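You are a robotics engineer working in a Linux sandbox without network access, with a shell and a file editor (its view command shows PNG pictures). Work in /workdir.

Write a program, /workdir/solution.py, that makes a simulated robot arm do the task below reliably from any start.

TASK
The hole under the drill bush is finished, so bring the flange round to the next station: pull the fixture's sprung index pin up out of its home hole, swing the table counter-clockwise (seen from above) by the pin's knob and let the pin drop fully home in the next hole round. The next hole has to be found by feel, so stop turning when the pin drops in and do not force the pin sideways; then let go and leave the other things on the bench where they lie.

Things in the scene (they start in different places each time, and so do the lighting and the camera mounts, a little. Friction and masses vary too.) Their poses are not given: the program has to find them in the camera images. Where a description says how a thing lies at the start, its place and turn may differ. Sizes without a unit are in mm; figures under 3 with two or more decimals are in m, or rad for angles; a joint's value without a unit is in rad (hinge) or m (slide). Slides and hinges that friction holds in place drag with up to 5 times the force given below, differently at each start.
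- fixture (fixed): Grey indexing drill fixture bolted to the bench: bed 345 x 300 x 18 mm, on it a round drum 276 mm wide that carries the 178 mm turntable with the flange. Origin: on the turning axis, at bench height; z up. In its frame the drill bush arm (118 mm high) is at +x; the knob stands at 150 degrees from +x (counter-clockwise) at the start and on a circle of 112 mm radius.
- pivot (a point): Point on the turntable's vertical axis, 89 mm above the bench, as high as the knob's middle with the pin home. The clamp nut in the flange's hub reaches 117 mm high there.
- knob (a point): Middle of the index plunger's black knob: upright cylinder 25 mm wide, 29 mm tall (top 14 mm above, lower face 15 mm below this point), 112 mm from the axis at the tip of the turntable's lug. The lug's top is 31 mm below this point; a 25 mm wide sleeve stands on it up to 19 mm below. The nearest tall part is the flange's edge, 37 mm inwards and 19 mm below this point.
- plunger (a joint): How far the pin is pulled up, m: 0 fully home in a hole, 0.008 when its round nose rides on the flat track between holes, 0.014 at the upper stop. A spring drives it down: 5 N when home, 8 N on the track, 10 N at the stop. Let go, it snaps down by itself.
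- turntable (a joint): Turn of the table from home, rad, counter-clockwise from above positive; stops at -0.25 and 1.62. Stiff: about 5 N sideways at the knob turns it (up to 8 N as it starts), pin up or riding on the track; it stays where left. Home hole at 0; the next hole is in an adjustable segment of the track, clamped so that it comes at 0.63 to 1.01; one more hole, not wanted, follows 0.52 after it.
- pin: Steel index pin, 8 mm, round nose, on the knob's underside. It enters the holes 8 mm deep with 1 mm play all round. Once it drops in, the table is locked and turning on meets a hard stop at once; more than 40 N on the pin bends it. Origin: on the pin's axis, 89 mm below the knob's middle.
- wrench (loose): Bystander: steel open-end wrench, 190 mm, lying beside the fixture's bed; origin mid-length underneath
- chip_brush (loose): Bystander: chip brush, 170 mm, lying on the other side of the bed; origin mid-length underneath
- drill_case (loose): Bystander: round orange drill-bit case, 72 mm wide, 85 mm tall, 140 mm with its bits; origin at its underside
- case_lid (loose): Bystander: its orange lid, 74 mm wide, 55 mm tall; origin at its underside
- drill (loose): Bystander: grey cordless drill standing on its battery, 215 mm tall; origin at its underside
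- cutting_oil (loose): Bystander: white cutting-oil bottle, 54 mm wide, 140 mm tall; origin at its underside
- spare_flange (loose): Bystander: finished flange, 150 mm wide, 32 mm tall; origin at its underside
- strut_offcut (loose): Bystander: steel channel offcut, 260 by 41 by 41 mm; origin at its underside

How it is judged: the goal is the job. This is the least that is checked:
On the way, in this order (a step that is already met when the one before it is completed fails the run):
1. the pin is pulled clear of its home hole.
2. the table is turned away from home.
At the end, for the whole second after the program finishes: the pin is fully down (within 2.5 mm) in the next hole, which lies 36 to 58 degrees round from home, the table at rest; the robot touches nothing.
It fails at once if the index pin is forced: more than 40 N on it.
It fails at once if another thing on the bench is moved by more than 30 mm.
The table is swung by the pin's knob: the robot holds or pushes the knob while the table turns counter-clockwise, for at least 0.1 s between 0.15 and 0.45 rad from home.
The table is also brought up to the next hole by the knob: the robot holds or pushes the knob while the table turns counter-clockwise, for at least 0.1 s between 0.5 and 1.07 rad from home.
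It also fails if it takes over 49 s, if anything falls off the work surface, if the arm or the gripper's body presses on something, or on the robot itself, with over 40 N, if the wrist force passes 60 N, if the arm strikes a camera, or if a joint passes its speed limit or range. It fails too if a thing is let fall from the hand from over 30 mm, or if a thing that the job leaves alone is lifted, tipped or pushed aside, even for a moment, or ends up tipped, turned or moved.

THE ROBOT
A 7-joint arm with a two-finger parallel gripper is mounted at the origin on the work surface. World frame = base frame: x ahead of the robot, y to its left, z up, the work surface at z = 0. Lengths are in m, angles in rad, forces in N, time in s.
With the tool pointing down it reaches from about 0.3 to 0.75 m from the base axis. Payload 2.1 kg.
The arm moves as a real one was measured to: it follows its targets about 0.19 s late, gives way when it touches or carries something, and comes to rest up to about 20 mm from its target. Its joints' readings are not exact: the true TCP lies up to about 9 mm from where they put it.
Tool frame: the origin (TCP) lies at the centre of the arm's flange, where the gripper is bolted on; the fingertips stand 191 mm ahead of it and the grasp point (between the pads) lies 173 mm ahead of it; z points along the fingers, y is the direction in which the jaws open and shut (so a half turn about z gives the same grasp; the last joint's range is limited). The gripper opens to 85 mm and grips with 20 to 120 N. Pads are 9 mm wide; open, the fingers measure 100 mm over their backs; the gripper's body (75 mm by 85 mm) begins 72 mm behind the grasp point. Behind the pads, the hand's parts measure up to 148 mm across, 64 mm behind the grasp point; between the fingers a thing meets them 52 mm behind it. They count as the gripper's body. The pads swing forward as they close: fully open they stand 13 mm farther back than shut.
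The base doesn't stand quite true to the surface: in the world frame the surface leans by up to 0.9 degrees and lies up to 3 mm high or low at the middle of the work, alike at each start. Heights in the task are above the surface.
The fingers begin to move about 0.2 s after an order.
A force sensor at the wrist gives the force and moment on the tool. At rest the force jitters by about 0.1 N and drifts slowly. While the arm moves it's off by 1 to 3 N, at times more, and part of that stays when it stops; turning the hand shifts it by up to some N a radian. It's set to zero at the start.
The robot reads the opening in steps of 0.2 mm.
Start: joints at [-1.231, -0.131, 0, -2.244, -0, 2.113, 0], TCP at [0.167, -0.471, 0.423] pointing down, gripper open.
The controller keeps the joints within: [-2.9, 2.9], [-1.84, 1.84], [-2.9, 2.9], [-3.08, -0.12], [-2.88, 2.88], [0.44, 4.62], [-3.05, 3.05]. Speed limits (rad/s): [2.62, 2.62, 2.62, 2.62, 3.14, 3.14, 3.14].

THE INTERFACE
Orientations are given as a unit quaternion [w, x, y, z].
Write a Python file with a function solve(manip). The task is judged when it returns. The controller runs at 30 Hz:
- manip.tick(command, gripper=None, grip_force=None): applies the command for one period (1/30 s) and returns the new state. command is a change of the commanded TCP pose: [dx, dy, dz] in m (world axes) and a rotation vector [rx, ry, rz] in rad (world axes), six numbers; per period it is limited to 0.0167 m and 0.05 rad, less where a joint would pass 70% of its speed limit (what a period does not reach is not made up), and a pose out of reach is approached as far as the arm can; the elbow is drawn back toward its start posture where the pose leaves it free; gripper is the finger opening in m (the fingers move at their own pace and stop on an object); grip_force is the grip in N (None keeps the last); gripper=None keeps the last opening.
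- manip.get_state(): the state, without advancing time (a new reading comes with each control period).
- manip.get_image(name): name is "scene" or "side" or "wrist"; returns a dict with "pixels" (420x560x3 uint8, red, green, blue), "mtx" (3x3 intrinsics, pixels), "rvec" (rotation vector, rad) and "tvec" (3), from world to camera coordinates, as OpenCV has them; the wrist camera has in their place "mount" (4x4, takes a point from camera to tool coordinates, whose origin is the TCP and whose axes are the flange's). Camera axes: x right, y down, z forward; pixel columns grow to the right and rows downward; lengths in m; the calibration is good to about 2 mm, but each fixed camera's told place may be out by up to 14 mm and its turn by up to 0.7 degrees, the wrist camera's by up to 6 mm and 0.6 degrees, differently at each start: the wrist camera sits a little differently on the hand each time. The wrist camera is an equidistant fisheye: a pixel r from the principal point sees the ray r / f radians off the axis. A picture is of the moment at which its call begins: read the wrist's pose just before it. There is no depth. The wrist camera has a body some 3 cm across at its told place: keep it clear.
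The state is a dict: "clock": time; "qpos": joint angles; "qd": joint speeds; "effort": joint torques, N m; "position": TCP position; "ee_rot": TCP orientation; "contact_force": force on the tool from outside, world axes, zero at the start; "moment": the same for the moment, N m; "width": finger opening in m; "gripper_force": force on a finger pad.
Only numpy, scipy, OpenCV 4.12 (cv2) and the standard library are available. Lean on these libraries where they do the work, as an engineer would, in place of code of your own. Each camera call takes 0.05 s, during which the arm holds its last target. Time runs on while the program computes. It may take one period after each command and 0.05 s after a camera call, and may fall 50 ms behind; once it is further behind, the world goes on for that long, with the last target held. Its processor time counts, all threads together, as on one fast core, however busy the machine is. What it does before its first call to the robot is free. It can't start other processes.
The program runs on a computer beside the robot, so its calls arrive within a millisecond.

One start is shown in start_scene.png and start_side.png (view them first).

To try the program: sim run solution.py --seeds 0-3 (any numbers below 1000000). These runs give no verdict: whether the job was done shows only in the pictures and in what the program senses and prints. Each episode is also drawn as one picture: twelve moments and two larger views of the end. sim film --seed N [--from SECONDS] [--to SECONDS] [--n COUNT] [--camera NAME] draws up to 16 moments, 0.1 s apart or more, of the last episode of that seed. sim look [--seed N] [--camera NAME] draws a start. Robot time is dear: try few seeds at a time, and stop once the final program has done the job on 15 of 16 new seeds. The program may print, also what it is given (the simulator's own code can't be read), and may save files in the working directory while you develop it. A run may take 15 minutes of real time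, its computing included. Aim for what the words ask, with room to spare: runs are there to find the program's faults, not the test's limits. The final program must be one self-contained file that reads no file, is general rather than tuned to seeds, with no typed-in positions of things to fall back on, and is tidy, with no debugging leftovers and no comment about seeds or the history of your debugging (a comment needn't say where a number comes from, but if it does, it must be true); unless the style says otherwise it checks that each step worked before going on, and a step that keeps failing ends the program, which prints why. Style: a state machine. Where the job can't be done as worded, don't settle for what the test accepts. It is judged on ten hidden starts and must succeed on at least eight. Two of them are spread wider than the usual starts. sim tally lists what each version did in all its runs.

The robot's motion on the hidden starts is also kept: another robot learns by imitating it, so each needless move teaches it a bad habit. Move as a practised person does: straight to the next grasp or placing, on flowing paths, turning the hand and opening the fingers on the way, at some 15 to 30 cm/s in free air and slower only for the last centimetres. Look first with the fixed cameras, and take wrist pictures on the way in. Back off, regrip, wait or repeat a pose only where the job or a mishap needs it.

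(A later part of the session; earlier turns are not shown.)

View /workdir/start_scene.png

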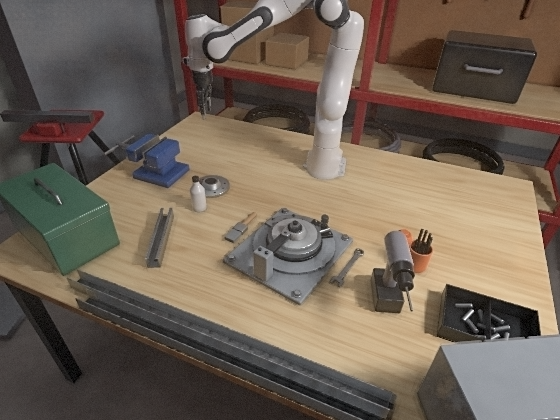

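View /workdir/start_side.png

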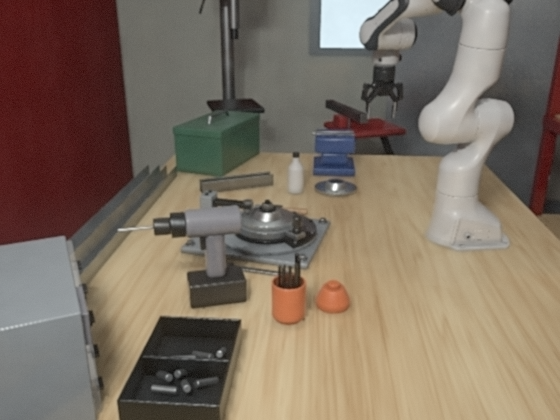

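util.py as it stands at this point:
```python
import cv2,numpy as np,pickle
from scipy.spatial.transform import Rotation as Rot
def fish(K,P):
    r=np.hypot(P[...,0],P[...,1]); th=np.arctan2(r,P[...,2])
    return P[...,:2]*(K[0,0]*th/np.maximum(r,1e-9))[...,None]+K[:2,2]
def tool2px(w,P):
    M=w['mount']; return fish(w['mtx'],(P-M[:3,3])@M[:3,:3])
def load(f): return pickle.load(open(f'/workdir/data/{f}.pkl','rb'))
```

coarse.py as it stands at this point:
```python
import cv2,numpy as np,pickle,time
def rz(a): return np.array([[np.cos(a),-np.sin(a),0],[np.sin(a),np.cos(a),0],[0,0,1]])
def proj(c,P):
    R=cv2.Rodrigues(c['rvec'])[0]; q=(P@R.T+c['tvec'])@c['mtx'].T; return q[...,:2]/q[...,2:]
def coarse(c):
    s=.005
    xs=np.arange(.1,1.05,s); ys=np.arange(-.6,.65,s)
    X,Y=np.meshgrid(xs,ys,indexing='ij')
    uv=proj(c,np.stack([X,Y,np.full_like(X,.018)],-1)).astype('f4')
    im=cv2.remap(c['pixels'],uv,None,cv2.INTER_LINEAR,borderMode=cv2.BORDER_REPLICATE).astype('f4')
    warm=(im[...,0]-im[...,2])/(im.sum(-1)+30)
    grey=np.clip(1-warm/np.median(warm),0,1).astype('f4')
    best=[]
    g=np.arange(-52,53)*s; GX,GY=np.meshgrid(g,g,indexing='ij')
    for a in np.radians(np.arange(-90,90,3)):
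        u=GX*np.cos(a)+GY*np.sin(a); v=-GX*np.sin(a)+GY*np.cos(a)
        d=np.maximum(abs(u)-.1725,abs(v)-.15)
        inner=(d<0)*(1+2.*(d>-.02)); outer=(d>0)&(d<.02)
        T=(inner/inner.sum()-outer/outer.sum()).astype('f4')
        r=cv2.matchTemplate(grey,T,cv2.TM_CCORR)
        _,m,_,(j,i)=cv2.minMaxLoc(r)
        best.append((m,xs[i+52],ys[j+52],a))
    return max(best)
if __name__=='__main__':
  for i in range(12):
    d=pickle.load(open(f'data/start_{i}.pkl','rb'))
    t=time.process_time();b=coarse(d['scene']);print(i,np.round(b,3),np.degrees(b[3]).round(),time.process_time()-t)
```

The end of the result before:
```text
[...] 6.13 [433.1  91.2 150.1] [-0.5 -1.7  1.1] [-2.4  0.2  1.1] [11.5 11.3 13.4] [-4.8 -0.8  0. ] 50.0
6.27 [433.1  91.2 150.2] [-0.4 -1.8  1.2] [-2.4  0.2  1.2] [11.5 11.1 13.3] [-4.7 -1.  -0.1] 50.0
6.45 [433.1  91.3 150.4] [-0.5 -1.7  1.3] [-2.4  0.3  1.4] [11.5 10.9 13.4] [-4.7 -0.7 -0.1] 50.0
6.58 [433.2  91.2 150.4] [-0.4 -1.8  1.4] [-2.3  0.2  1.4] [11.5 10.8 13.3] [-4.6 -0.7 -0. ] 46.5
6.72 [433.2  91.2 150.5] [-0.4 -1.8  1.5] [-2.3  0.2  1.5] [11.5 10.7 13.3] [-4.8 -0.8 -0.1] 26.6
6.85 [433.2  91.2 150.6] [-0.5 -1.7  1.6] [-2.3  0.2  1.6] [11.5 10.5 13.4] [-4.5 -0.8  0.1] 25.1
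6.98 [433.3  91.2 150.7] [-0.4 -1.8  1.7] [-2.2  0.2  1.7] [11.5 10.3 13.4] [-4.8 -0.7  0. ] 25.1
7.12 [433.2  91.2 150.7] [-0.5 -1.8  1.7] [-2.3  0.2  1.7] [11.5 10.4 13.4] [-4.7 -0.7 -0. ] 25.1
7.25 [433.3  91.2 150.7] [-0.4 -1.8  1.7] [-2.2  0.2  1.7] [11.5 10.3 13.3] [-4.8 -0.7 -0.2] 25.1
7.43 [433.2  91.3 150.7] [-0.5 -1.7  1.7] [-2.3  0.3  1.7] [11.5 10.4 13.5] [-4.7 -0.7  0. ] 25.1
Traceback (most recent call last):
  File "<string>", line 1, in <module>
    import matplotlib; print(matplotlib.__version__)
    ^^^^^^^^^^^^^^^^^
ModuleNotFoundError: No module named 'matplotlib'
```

```bash
cd /workdir; cat > pads.py <<'E'
from util import *
from scipy.optimize import least_squares
def pad_template(w,side,half):
    """ synthetic picture of pad end """
    K=8
    tip=np.array([-.0045,side*half,.178])
    c=tool2px(w,tip)
    org=np.round(c)-[16,5] if side>0 else np.round(c)-[5,5]
    T=np.ones((27*K,22*K),'f4')
    face=tip+np.array([[0,0,0],[.009,0,0],[.009,0,-.037],[0,0,-.037]])
    rim=tip+np.array([[0,0,0],[0,side*.0012,0],[0,side*.0012,-.037],[0,0,-.037]])
    for poly,v in((face,.45),(rim,.1)):
        cv2.fillConvexPoly(T,np.round((tool2px(w,poly)-org+.5)*K-.5).astype('i4'),v)
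    T=cv2.GaussianBlur(cv2.resize(T,(22,27),interpolation=cv2.INTER_AREA),(0,0),.7)
    return tip,c,org.astype(int),T
def calibrate(w,width):
    g=w['pixels'].max(-1).astype('f4'); g=w['pixels'][...,0].astype('f4')
    tips=[];seen=[];sc=[]
    for side in(1,-1):
        tip,c,org,T=pad_template(w,side,width/2)
        R=18
        r=cv2.matchTemplate(g[org[1]-R:org[1]+27+R,org[0]-R:org[0]+22+R],T,cv2.TM_CCOEFF_NORMED)
        r=cv2.resize(r,None,fx=5,fy=5,interpolation=cv2.INTER_CUBIC)
        _,m,_,loc=cv2.minMaxLoc(r)
        tips.append(tip);seen.append(c+(np.array(loc)+.5)/5-.5-R);sc.append(m)
    tips=np.array(tips);seen=np.array(seen)
    def mount(p):
        M=w['mount'].copy();M[:3,3]+=p[:3];M[:3,:3]=Rot.from_rotvec(p[3:]).as_matrix()@M[:3,:3];return M
    def res(p): return np.r_[(tool2px(dict(w,mount=mount(p)),tips)-seen).ravel()/.4,p[:3]/.003,p[3:]/.005]
    p=least_squares(res,np.zeros(6),x_scale=.003,method='lm').x
    return mount(p),p,sc,seen
if __name__=='__main__':
  np.set_printoptions(precision=2,suppress=True,linewidth=200)
  ims=[]
  for i in range(12):
    d=load(f'start_{i}');w=d['wrist']
    M,p,sc,seen=calibrate(w,d['state']['width']);print(i,p*1e3,np.array(sc),seen.ravel());w=dict(w,mount=M)
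    row=[]
    for sg,x0 in((1,155),(-1,350)):
        k=5;y0=240
        im=cv2.resize(w['pixels'][y0:y0+80,x0:x0+60,::-1],None,fx=k,fy=k,interpolation=cv2.INTER_CUBIC)
        P=np.array([[-.0045,sg*.0427,.141],[-.0045,sg*.0427,.178],[.0045,sg*.0427,.178],[.0045,sg*.0427,.141]])
        uv=(tool2px(w,P)-[x0,y0]+.5)*k-.5
        cv2.polylines(im,[uv.round().astype('i4')],False,(0,255,0),1)
        row.append(im)
    ims.append(np.hstack(row))
  cv2.imwrite('m.png',np.vstack([np.hstack(ims[i:i+3]) for i in (0,3,6,9)]))
E
python3 pads.py
```

View /workdir/m.png

```text
0 [-2.96  1.52  2.48  2.32 -1.76  7.23] [0.94 0.73] [202.33 262.44 362.75 260.37]
1 [-1.85 -3.85  2.51  1.78 -1.27 -0.81] [0.92 0.62] [191.52 259.24 352.34 259.57]
2 [  0.56   4.3   15.11 -19.04  -2.51 -36.05] [0.93 0.7 ] [202.33 261.04 375.55 270.37]
3 [ 0.44 -0.02  3.43  1.26 -0.43  3.04] [0.98 0.79] [198.33 256.24 360.75 255.37]
4 [ 1.39 -0.08 -3.24  1.95  1.2   4.75] [0.94 0.8 ] [200.92 249.64 357.74 248.37]
5 [ 4.68  1.46 -0.45 -2.32  2.14 -3.96] [0.94 0.79] [202.33 244.44 362.55 245.37]
6 [ 0.12  1.9   5.57 -0.33 -0.96  1.84] [0.95 0.72] [201.32 258.44 365.54 257.77]
7 [ 0.07 -1.72  2.24  4.28 -0.38  7.96] [0.96 0.71] [195.51 256.63 356.73 254.56]
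8 [-1.55 -2.04  1.46 -0.7  -0.95 -4.26] [0.95 0.72] [195.53 257.43 355.55 258.56]
9 [ 0.56  2.2   2.57  0.19 -0.22  3.44] [0.93 0.8 ] [203.12 255.45 364.75 254.38]
10 [  1.07   0.11  12.96 -16.38  -1.89 -36.59] [0.93 0.69] [194.32 257.64 365.75 267.37]
11 [-4.47  1.58 -1.58  0.35 -1.68  2.7 ] [0.94 0.7 ] [204.32 261.44 360.74 260.57]
```

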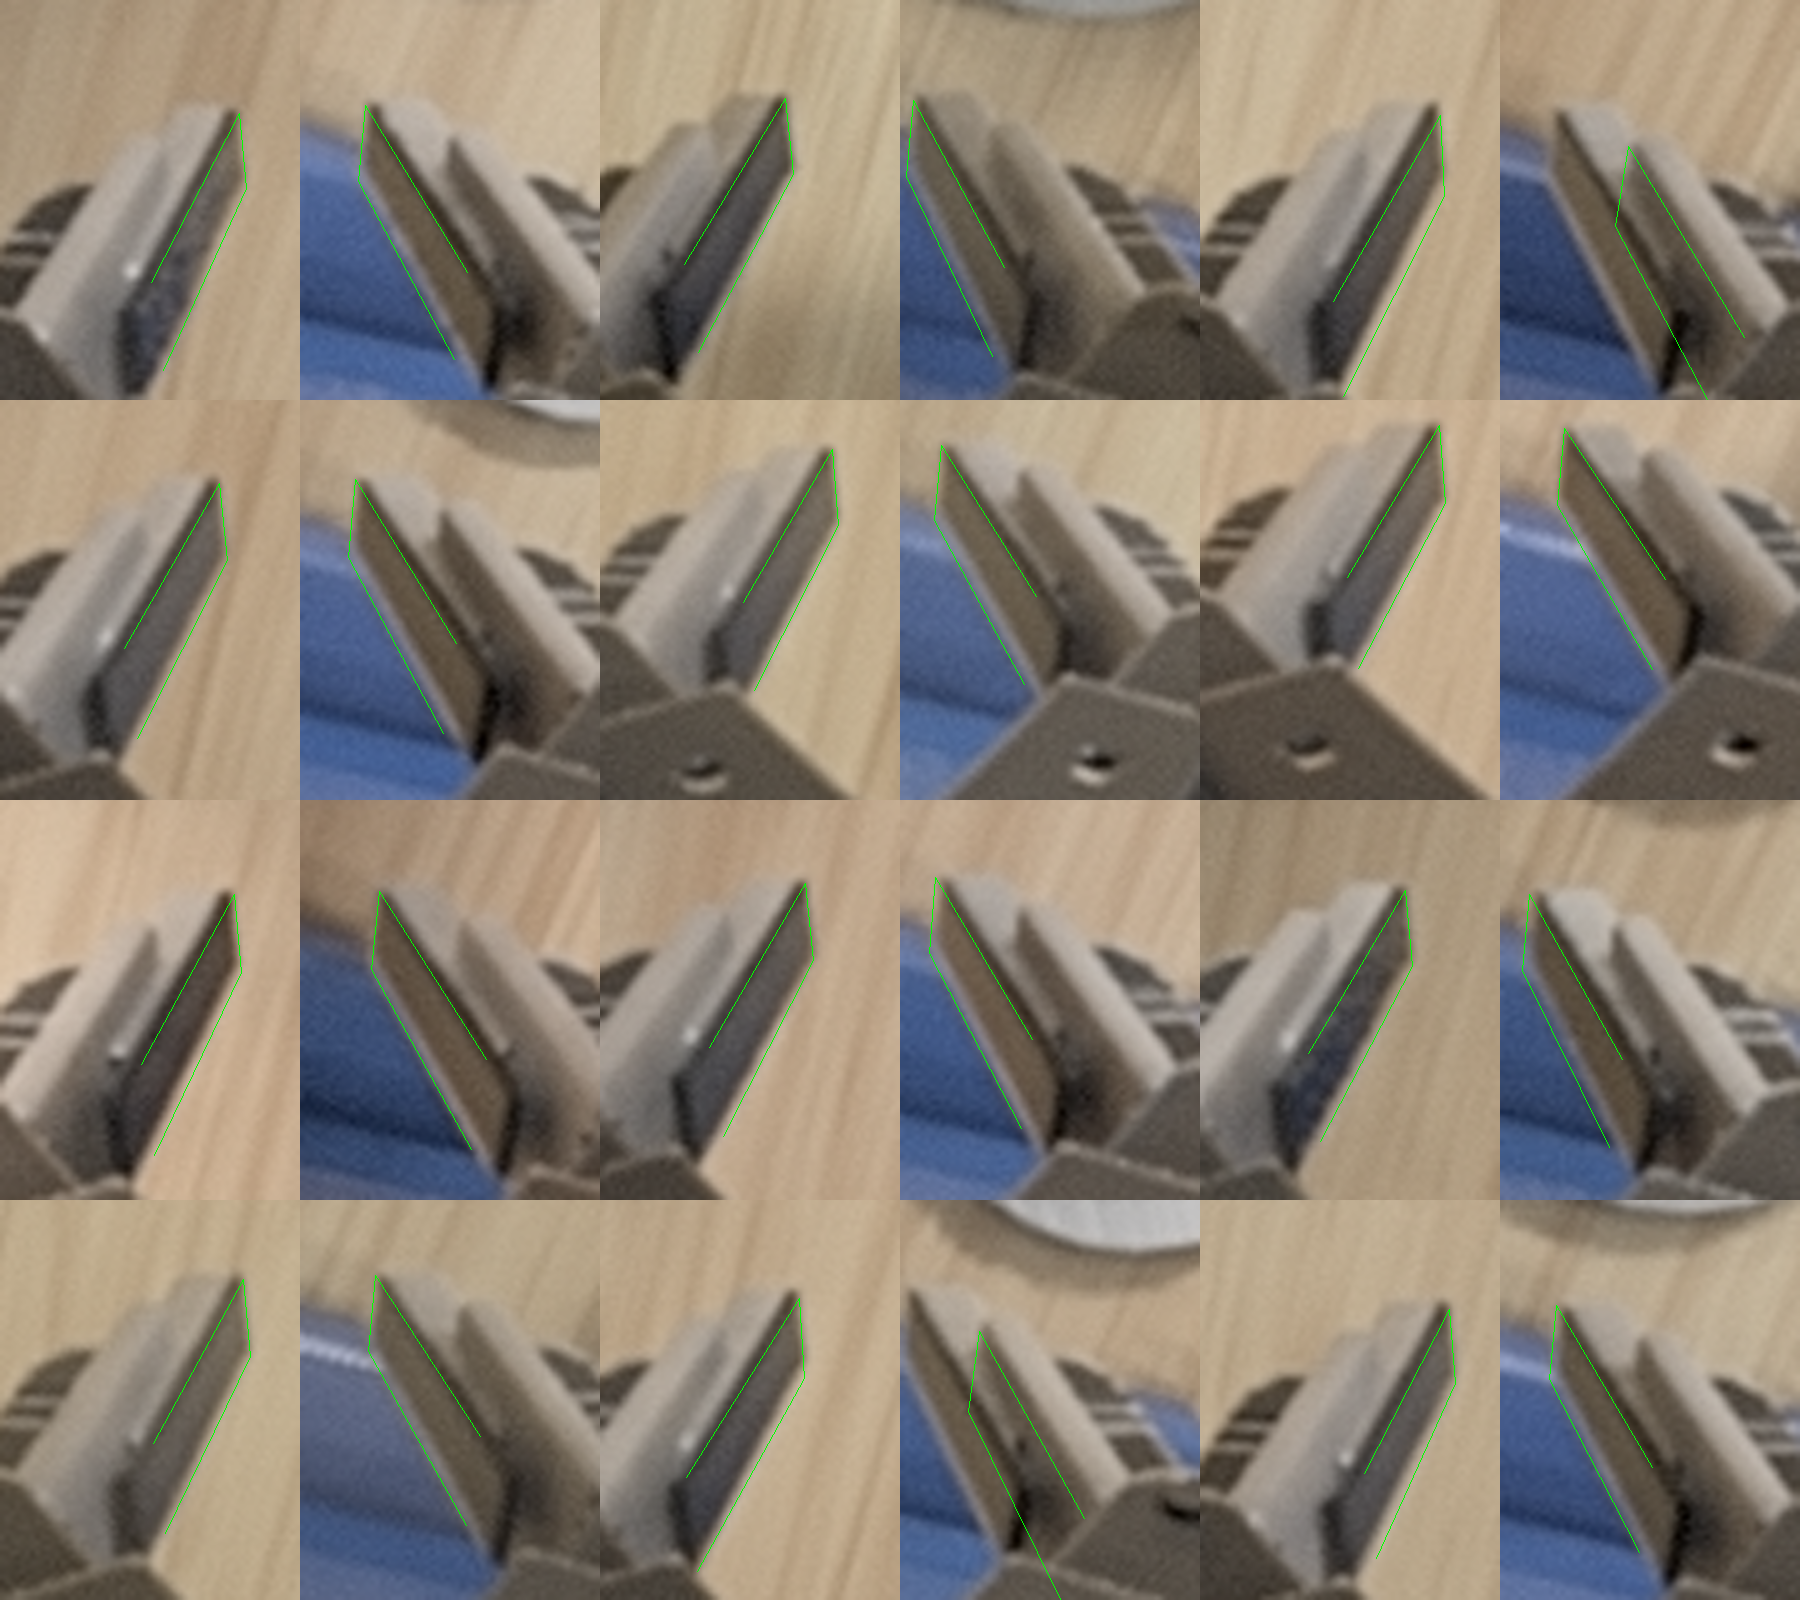

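```bash
cd /workdir; cat > pads.py <<'E'
from util import *
from scipy.optimize import least_squares
def pad_resp(w,side,half,R=18):
    K=8;H,W=30,24
    tip=np.array([-.0045,side*half,.178])
    c=tool2px(w,tip)
    org=(np.round(c)-([17,5] if side>0 else [6,5])).astype(int)
    T=np.ones((H*K,W*K),'f4')
    def draw(img,poly,v): cv2.fillConvexPoly(img,np.round((tool2px(w,tip+np.array(poly)*[1,side,1])-org+.5)*K-.5).astype('i4'),v)
    draw(T,[[0,0,0],[.009,0,0],[.009,.001,-.037],[0,.001,-.037]],.45)
    draw(T,[[0,0,0],[0,.0012,0],[0,.0022,-.037],[0,.001,-.037]],.1)
    m=np.zeros_like(T)
    draw(m,[[-.002,-.002,.002],[-.002,.003,.002],[-.002,.004,-.03],[.006,.001,-.03],[.006,-.002,.002]],1)
    T=cv2.GaussianBlur(cv2.resize(T,(W,H),interpolation=cv2.INTER_AREA),(0,0),.7)
    m=(cv2.resize(m,(W,H),interpolation=cv2.INTER_AREA)>.5).astype('f4')
    g=w['pixels'][...,0].astype('f4')
    r=cv2.matchTemplate(g[org[1]-R:org[1]+H+R,org[0]-R:org[0]+W+R],T,cv2.TM_CCOEFF_NORMED,mask=m)
    pad_resp.dbg=(T,m)
    return tip,c,cv2.resize(r,None,fx=5,fy=5,interpolation=cv2.INTER_CUBIC)
def calibrate(w,width):
    R=18
    out=[pad_resp(w,s,width/2) for s in (1,-1)]
    ker=np.ones((41,81),'u1')
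    tips=[];seen=[];sc=[]
    for (tip,c,r),(_,_,o) in zip(out,out[::-1]):
        loc=cv2.minMaxLoc(r+cv2.dilate(o,ker))[3]
        tips.append(tip);seen.append(c+(np.array(loc)+.5)/5-.5-R);sc.append(r[loc[::-1]])
    tips=np.array(tips);seen=np.array(seen)
    def mount(p):
        M=w['mount'].copy();M[:3,3]+=p[:3];M[:3,:3]=Rot.from_rotvec(p[3:]).as_matrix()@M[:3,:3];return M
    def res(p): return np.r_[(tool2px(dict(w,mount=mount(p)),tips)-seen).ravel()/.4,p[:3]/.003,p[3:]/.005]
    p=least_squares(res,np.zeros(6),x_scale=.003,method='lm').x
    return mount(p),p,sc,seen
if __name__=='__main__':
  np.set_printoptions(precision=2,suppress=True,linewidth=200)
  ims=[];ps=[]
  for i in range(12):
    d=load(f'start_{i}');w=d['wrist']
    M,p,sc,seen=calibrate(w,d['state']['width']);print(i,p*1e3,np.array(sc),seen.ravel());w=dict(w,mount=M);ps.append(p)
    row=[]
    for sg,x0 in((1,155),(-1,350)):
        k=5;y0=240
        im=cv2.resize(w['pixels'][y0:y0+80,x0:x0+60,::-1],None,fx=k,fy=k,interpolation=cv2.INTER_CUBIC)
        P=np.array([[-.0045,sg*.0437,.141],[-.0045,sg*.0427,.178],[.0045,sg*.0427,.178],[.0045,sg*.0437,.141]])
        uv=(tool2px(w,P)-[x0,y0]+.5)*k-.5
        cv2.polylines(im,[uv.round().astype('i4')],False,(0,255,0),1)
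        row.append(im)
    ims.append(np.hstack(row))
  print(np.mean(ps,0)*1e3,np.std(ps,0)*1e3)
  cv2.imwrite('m.png',np.vstack([np.hstack(ims[i:i+3]) for i in (0,3,6,9)]))
  for f in (555,595,585):
    for s,w in load(f'p1_{f}')['pics'][:9]:
        M,p,sc,seen=calibrate(w,s['width']);print(f,p*1e3,np.array(sc),seen.ravel())
E
python3 pads.py
```

```text
0 [-3.64  1.53  2.29  2.68 -2.02  7.97] [0.87 0.88] [202.53 263.64 362.55 261.37]
1 [-2.51 -3.8   2.98  1.09 -1.65 -2.32] [0.93 0.8 ] [191.52 260.64 352.54 261.37]
2 [-4.79  0.74 -0.55 -0.49 -2.01 -0.24] [0.9  0.81] [202.33 262.44 359.55 262.37]
3 [-0.14  0.03  3.42  1.56 -0.69  3.78] [0.95 0.9 ] [198.53 257.44 360.75 256.37]
4 [ 0.8   0.03 -3.5   1.59  0.99  3.94] [0.94 0.88] [201.32 250.44 357.74 249.37]
5 [ 4.16  1.46 -0.28 -2.04  1.88 -3.2 ] [0.94 0.88] [202.33 245.64 362.55 246.37]
6 [-0.54  1.76  5.15  0.75 -1.17  4.14] [0.92 0.91] [201.32 259.64 364.94 258.37]
7 [-0.59 -1.33  2.46 -0.48 -0.71 -2.85] [0.96 0.85] [196.31 256.63 357.53 257.36]
8 [-2.16 -1.99  1.92 -1.73 -1.3  -6.55] [0.94 0.87] [195.53 258.63 355.75 260.36]
9 [-0.03  2.25  2.56  0.48 -0.48  4.17] [0.9  0.89] [203.32 256.65 364.75 255.38]
10 [-3.89 -3.87 -2.99  3.4  -1.17  3.  ] [0.92 0.8 ] [194.32 259.24 349.75 258.57]
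11 [-5.08  1.82 -0.64 -2.89 -2.12 -4.31] [0.9  0.85] [204.52 262.44 361.54 263.37]
[-1.53 -0.11  1.07  0.33 -0.87  0.63] [2.56 2.07 2.53 1.84 1.17 4.26]
555 [-3.64  1.53  2.29  2.68 -2.02  7.97] [0.87 0.89] [202.53 263.64 362.55 261.37]
555 [-3.27  1.94  4.18 -1.35 -2.2  -0.55] [0.84 0.81] [202.53 263.44 364.35 263.37]
555 [-3.65  1.29  1.18  5.87 -1.82 14.96] [0.87 0.84] [202.53 263.64 361.55 259.57]
555 [-3.65  1.58  2.53  4.   -2.07 11.  ] [0.8  0.88] [202.53 264.24 362.75 261.17]
555 [-2.94  2.26  5.62 -3.64 -2.32 -5.19] [0.71 0.64] [202.53 263.44 365.75 264.57]
555 [-3.16  1.76  3.24  1.49 -1.98  5.61] [0.69 0.73] [202.53 263.24 363.55 261.57]
555 [-3.21  1.47  6.62  5.73 -2.62 14.59] [0.6 0.7] [200.53 267.24 364.55 263.17]
555 [-3.97  1.74  1.5   1.88 -2.02  6.42] [0.88 0.87] [203.33 263.44 362.55 261.57]
555 [-3.97  1.74  1.5   1.88 -2.02  6.42] [0.87 0.87] [203.33 263.44 362.55 261.57]
595 [-2.56 -3.8   3.    0.76 -1.68 -3.08] [0.92 0.8 ] [191.52 260.64 352.54 261.57]
595 [-1.87 -3.71  2.74 -0.3  -1.33 -5.42] [0.78 0.76] [191.72 258.84 352.74 260.37]
595 [-2.51 -3.61  2.53 -1.7  -1.57 -8.48] [0.84 0.87] [192.12 259.44 352.74 261.77]
595 [ -2.2   -3.31   2.88  -3.55  -1.5  -12.36] [0.88 0.68] [192.52 258.64 353.54 261.97]
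595 [ -2.43  -3.31   2.98  -4.56  -1.62 -14.63] [0.9  0.63] [192.52 258.84 353.54 262.77]
595 [-2.45 -3.85  2.73  2.12 -1.58 -0.02] [0.76 0.87] [191.52 260.64 352.34 260.77]
595 [-2.43 -3.75  3.17  1.06 -1.65 -2.33] [0.84 0.85] [191.52 260.64 352.74 261.37]
595 [ -2.    -3.29   9.56  -3.93  -2.62 -12.75] [0.7 0.6] [189.32 263.64 356.54 267.17]
595 [-4.24  2.67  6.13  0.15 -2.99  3.7 ] [0.6  0.67] [203.32 267.44 366.54 266.17]
585 [-4.79  0.74 -0.55 -0.49 -2.01 -0.24] [0.9  0.81] [202.33 262.44 359.55 262.37]
585 [-4.79  1.03  0.4  -4.1  -2.18 -7.97] [0.89 0.82] [202.53 262.24 360.55 264.17]
585 [-4.98  1.03  0.47 -4.11 -2.28 -7.97] [0.92 0.87] [202.53 262.64 360.55 264.57]
585 [-4.88  0.84 -0.51 -0.56 -2.06 -0.26] [0.85 0.9 ] [202.53 262.64 359.75 262.57]
585 [ -4.77   1.25  -0.98  -5.89  -1.92 -11.87] [0.89 0.78] [203.53 260.64 360.35 263.57]
585 [-4.87  1.   -1.68 -3.68 -1.84 -7.21] [0.87 0.87] [203.33 260.84 359.55 262.57]
585 [-4.97  0.79 -0.72 -0.52 -2.06 -0.25] [0.86 0.88] [202.53 262.64 359.55 262.57]
585 [-5.06  0.84 -0.45 -1.92 -2.15 -3.33] [0.91 0.91] [202.53 262.64 359.75 263.37]
585 [-5.15  0.89 -0.65 -1.95 -2.15 -3.35] [0.91 0.91] [202.73 262.64 359.75 263.37]
```

```bash
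cd /workdir; cat > fix.py <<'E'
from pads import *
from coarse import rz
def rot(s): return Rot.from_quat(s['ee_rot'],scalar_first=True)
def wview(s,w,M):
    R=rot(s).as_matrix(); Rc=R@M[:3,:3]; c=s['position']+R@M[:3,3]
    return lambda P: fish(w['mtx'],(P-c)@Rc)
def place(p,P): return P@Rot.from_euler('xyz',[p[4],p[5],p[3]]).as_matrix().T+p[:3]
def line(a,b,n,out): 
    P=np.linspace(a,b,n); return P,np.tile(out,(n,1))
def circ(c,r,a0,a1,n):
    a=np.radians(np.linspace(a0,a1,n)); N=np.c_[np.cos(a),np.sin(a),0*a]; return np.array(c)+r*N,N
KN=rz(np.radians(150))@[.112,0,.103]
def fit(img,view,p,P,N,reaches=(20,8,3)):
    for R in reaches:
        uv=view(place(p,P)); n=view(place(p,P+N*1e-4))-uv
        t=view(place(p,P+np.cross([0,0,1],N)*1e-4))-uv; t/=np.linalg.norm(t,axis=1)[:,None]
        n-=t*(n*t).sum(1)[:,None]; n/=np.linalg.norm(n,axis=1)[:,None]
        ts=np.arange(-R,R+.1,.25)
        pr=cv2.remap(img,(uv[:,None]+ts[:,None]*n[:,None]).astype('f4'),None,cv2.INTER_LINEAR)
        g=pr[:,8:]-pr[:,:-8]; k=g.argmax(1); hit=uv+n*ts[4:-4][k][:,None]
        def res(q):
            return np.r_[((view(place(np.r_[q,0,0],P))-hit)*n).sum(1)]
        r=least_squares(res,p[:4],loss='cauchy',f_scale=R/6,x_scale=[.001,.001,.001,.005]); p=np.r_[r.x,0,0]
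    return p,r.fun,hit
def warm(px):
    f=cv2.GaussianBlur(px.astype('f4'),(0,0),.8); return (f[...,0]-f[...,2])/(f.sum(-1)+30)
if __name__=='__main__':
    np.set_printoptions(precision=2,suppress=True,linewidth=200)
    ims=[]
    for f in (555,595,585):
        d=load(f'p1_{f}');M=calibrate(d['pics'][0][1],.0854)[0]
        piv,a=d['coarse']
        parts=[line([-.15,-.14,.018],[-.15,.14,.018],30,[-1,0,0]),line([-.14,.15,.018],[.05,.15,.018],20,[0,1,0]),line([-.14,-.15,.018],[-.1,-.15,.018],8,[0,-1,0])]
        P=np.vstack([q[0] for q in parts]);N=np.vstack([q[1] for q in parts]).astype(float)
        for i,(s,w) in enumerate(d['pics'][1:9]):
            v=wview(s,w,M)
            p,r,hit=fit(warm(w['pixels']),v,np.r_[piv,a,0,0],P,N)
            print(f,i,p[:3]*1e3,np.degrees(p[3]),np.median(abs(r)).round(2),(place(p,KN)*1e3))
            if i in (0,4,7):
                k=4
                c0=v(place(p,np.array([-.05,.03,.05]))).astype(int)-[90,80]; c0=np.clip(c0,0,[560-180,420-160])
                im=cv2.resize(w['pixels'][c0[1]:c0[1]+160,c0[0]:c0[0]+180,::-1],None,fx=k,fy=k,interpolation=cv2.INTER_CUBIC)
                for Q in [P,circ([0,0,.07],.075,0,360,60)[0],circ(KN,.0125,0,360,16)[0],circ([0,0,.117],.012,0,360,16)[0],circ([0,0,.058],.089,0,360,60)[0],circ([0,0,.018],.138,0,360,60)[0]]:
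                    for u in (v(place(p,Q))-c0+.5)*k-.5: cv2.circle(im,tuple(u.round().astype(int)),1,(0,255,0),-1)
                ims.append(im)
    cv2.imwrite('m.png',np.vstack([np.hstack(ims[i:i+3]) for i in (0,3,6)]))
E
python3 fix.py
```

View /workdir/m.png

```text
555 0 [546.51  30.24  -4.67] -0.9218716475226763 0.06 [450.43  87.8   98.33]
555 1 [549.46  30.22  -1.77] -0.8383650041646572 0.23 [453.3   87.63 101.23]
555 2 [551.29  29.52   4.3 ] -0.8936027702182733 0.2 [455.18  87.03 107.3 ]
555 3 [552.92  30.38   3.5 ] -0.9055873477398905 0.15 [456.82  87.91 106.5 ]
555 4 [553.42  30.48   3.73] -0.8931410463682161 0.16 [457.31  87.98 106.73]
555 5 [553.53  31.03   3.73] -0.8796664058642533 0.13 [457.41  88.51 106.73]
555 6 [553.71  33.16   3.61] -0.7371546621769721 0.13 [457.44  90.41 106.61]
555 7 [553.66  33.61   3.1 ] -0.6604525258162706 0.13 [457.32  90.73 106.1 ]
595 0 [554.68 137.24  -2.38] 38.39023521651856 0.27 [443.88 120.9  100.62]
595 1 [559.11 139.75  -2.58] 38.63544764530335 0.24 [448.38 122.94 100.42]
595 2 [562.48 137.79   6.73] 38.64212078609098 0.27 [451.75 120.96 109.73]
595 3 [566.27 135.54  28.21] 38.63864220613797 0.22 [455.54 118.72 131.21]
595 4 [565.   139.65   0.79] 38.50964339745854 0.19 [454.23 123.07 103.79]
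595 5 [568.   136.68  27.69] 38.68114432064712 0.24 [457.28 119.77 130.69]
595 6 [564.45 141.84   1.1 ] 38.77787627084617 0.25 [453.76 124.75 104.1 ]
595 7 [564.4  141.99   1.15] 38.69011076271829 0.26 [453.69 125.07 104.15]
585 0 [ 563.44 -121.41   -0.16] -48.83837481571799 0.17 [541.76 -11.53 102.84]
585 1 [ 566.53 -121.31    0.17] -48.731561985156944 0.12 [544.65 -11.46 103.17]
585 2 [ 568.66 -121.94    0.92] -48.850832613732315 0.19 [547.   -12.06 103.92]
585 3 [ 569.59 -122.35    0.54] -48.830561291062736 0.19 [547.89 -12.47 103.54]
585 4 [ 569.63 -122.78    0.43] -48.846055829544795 0.18 [547.96 -12.89 103.43]
585 5 [ 569.68 -122.28    0.01] -48.80129253307476 0.22 [547.93 -12.41 103.01]
585 6 [ 569.65 -120.9    -0.32] -48.700478709727875 0.15 [547.71 -11.07 102.68]
585 7 [ 569.75 -120.59   -0.42] -48.66514476716661 0.22 [547.74 -10.78 102.58]
```

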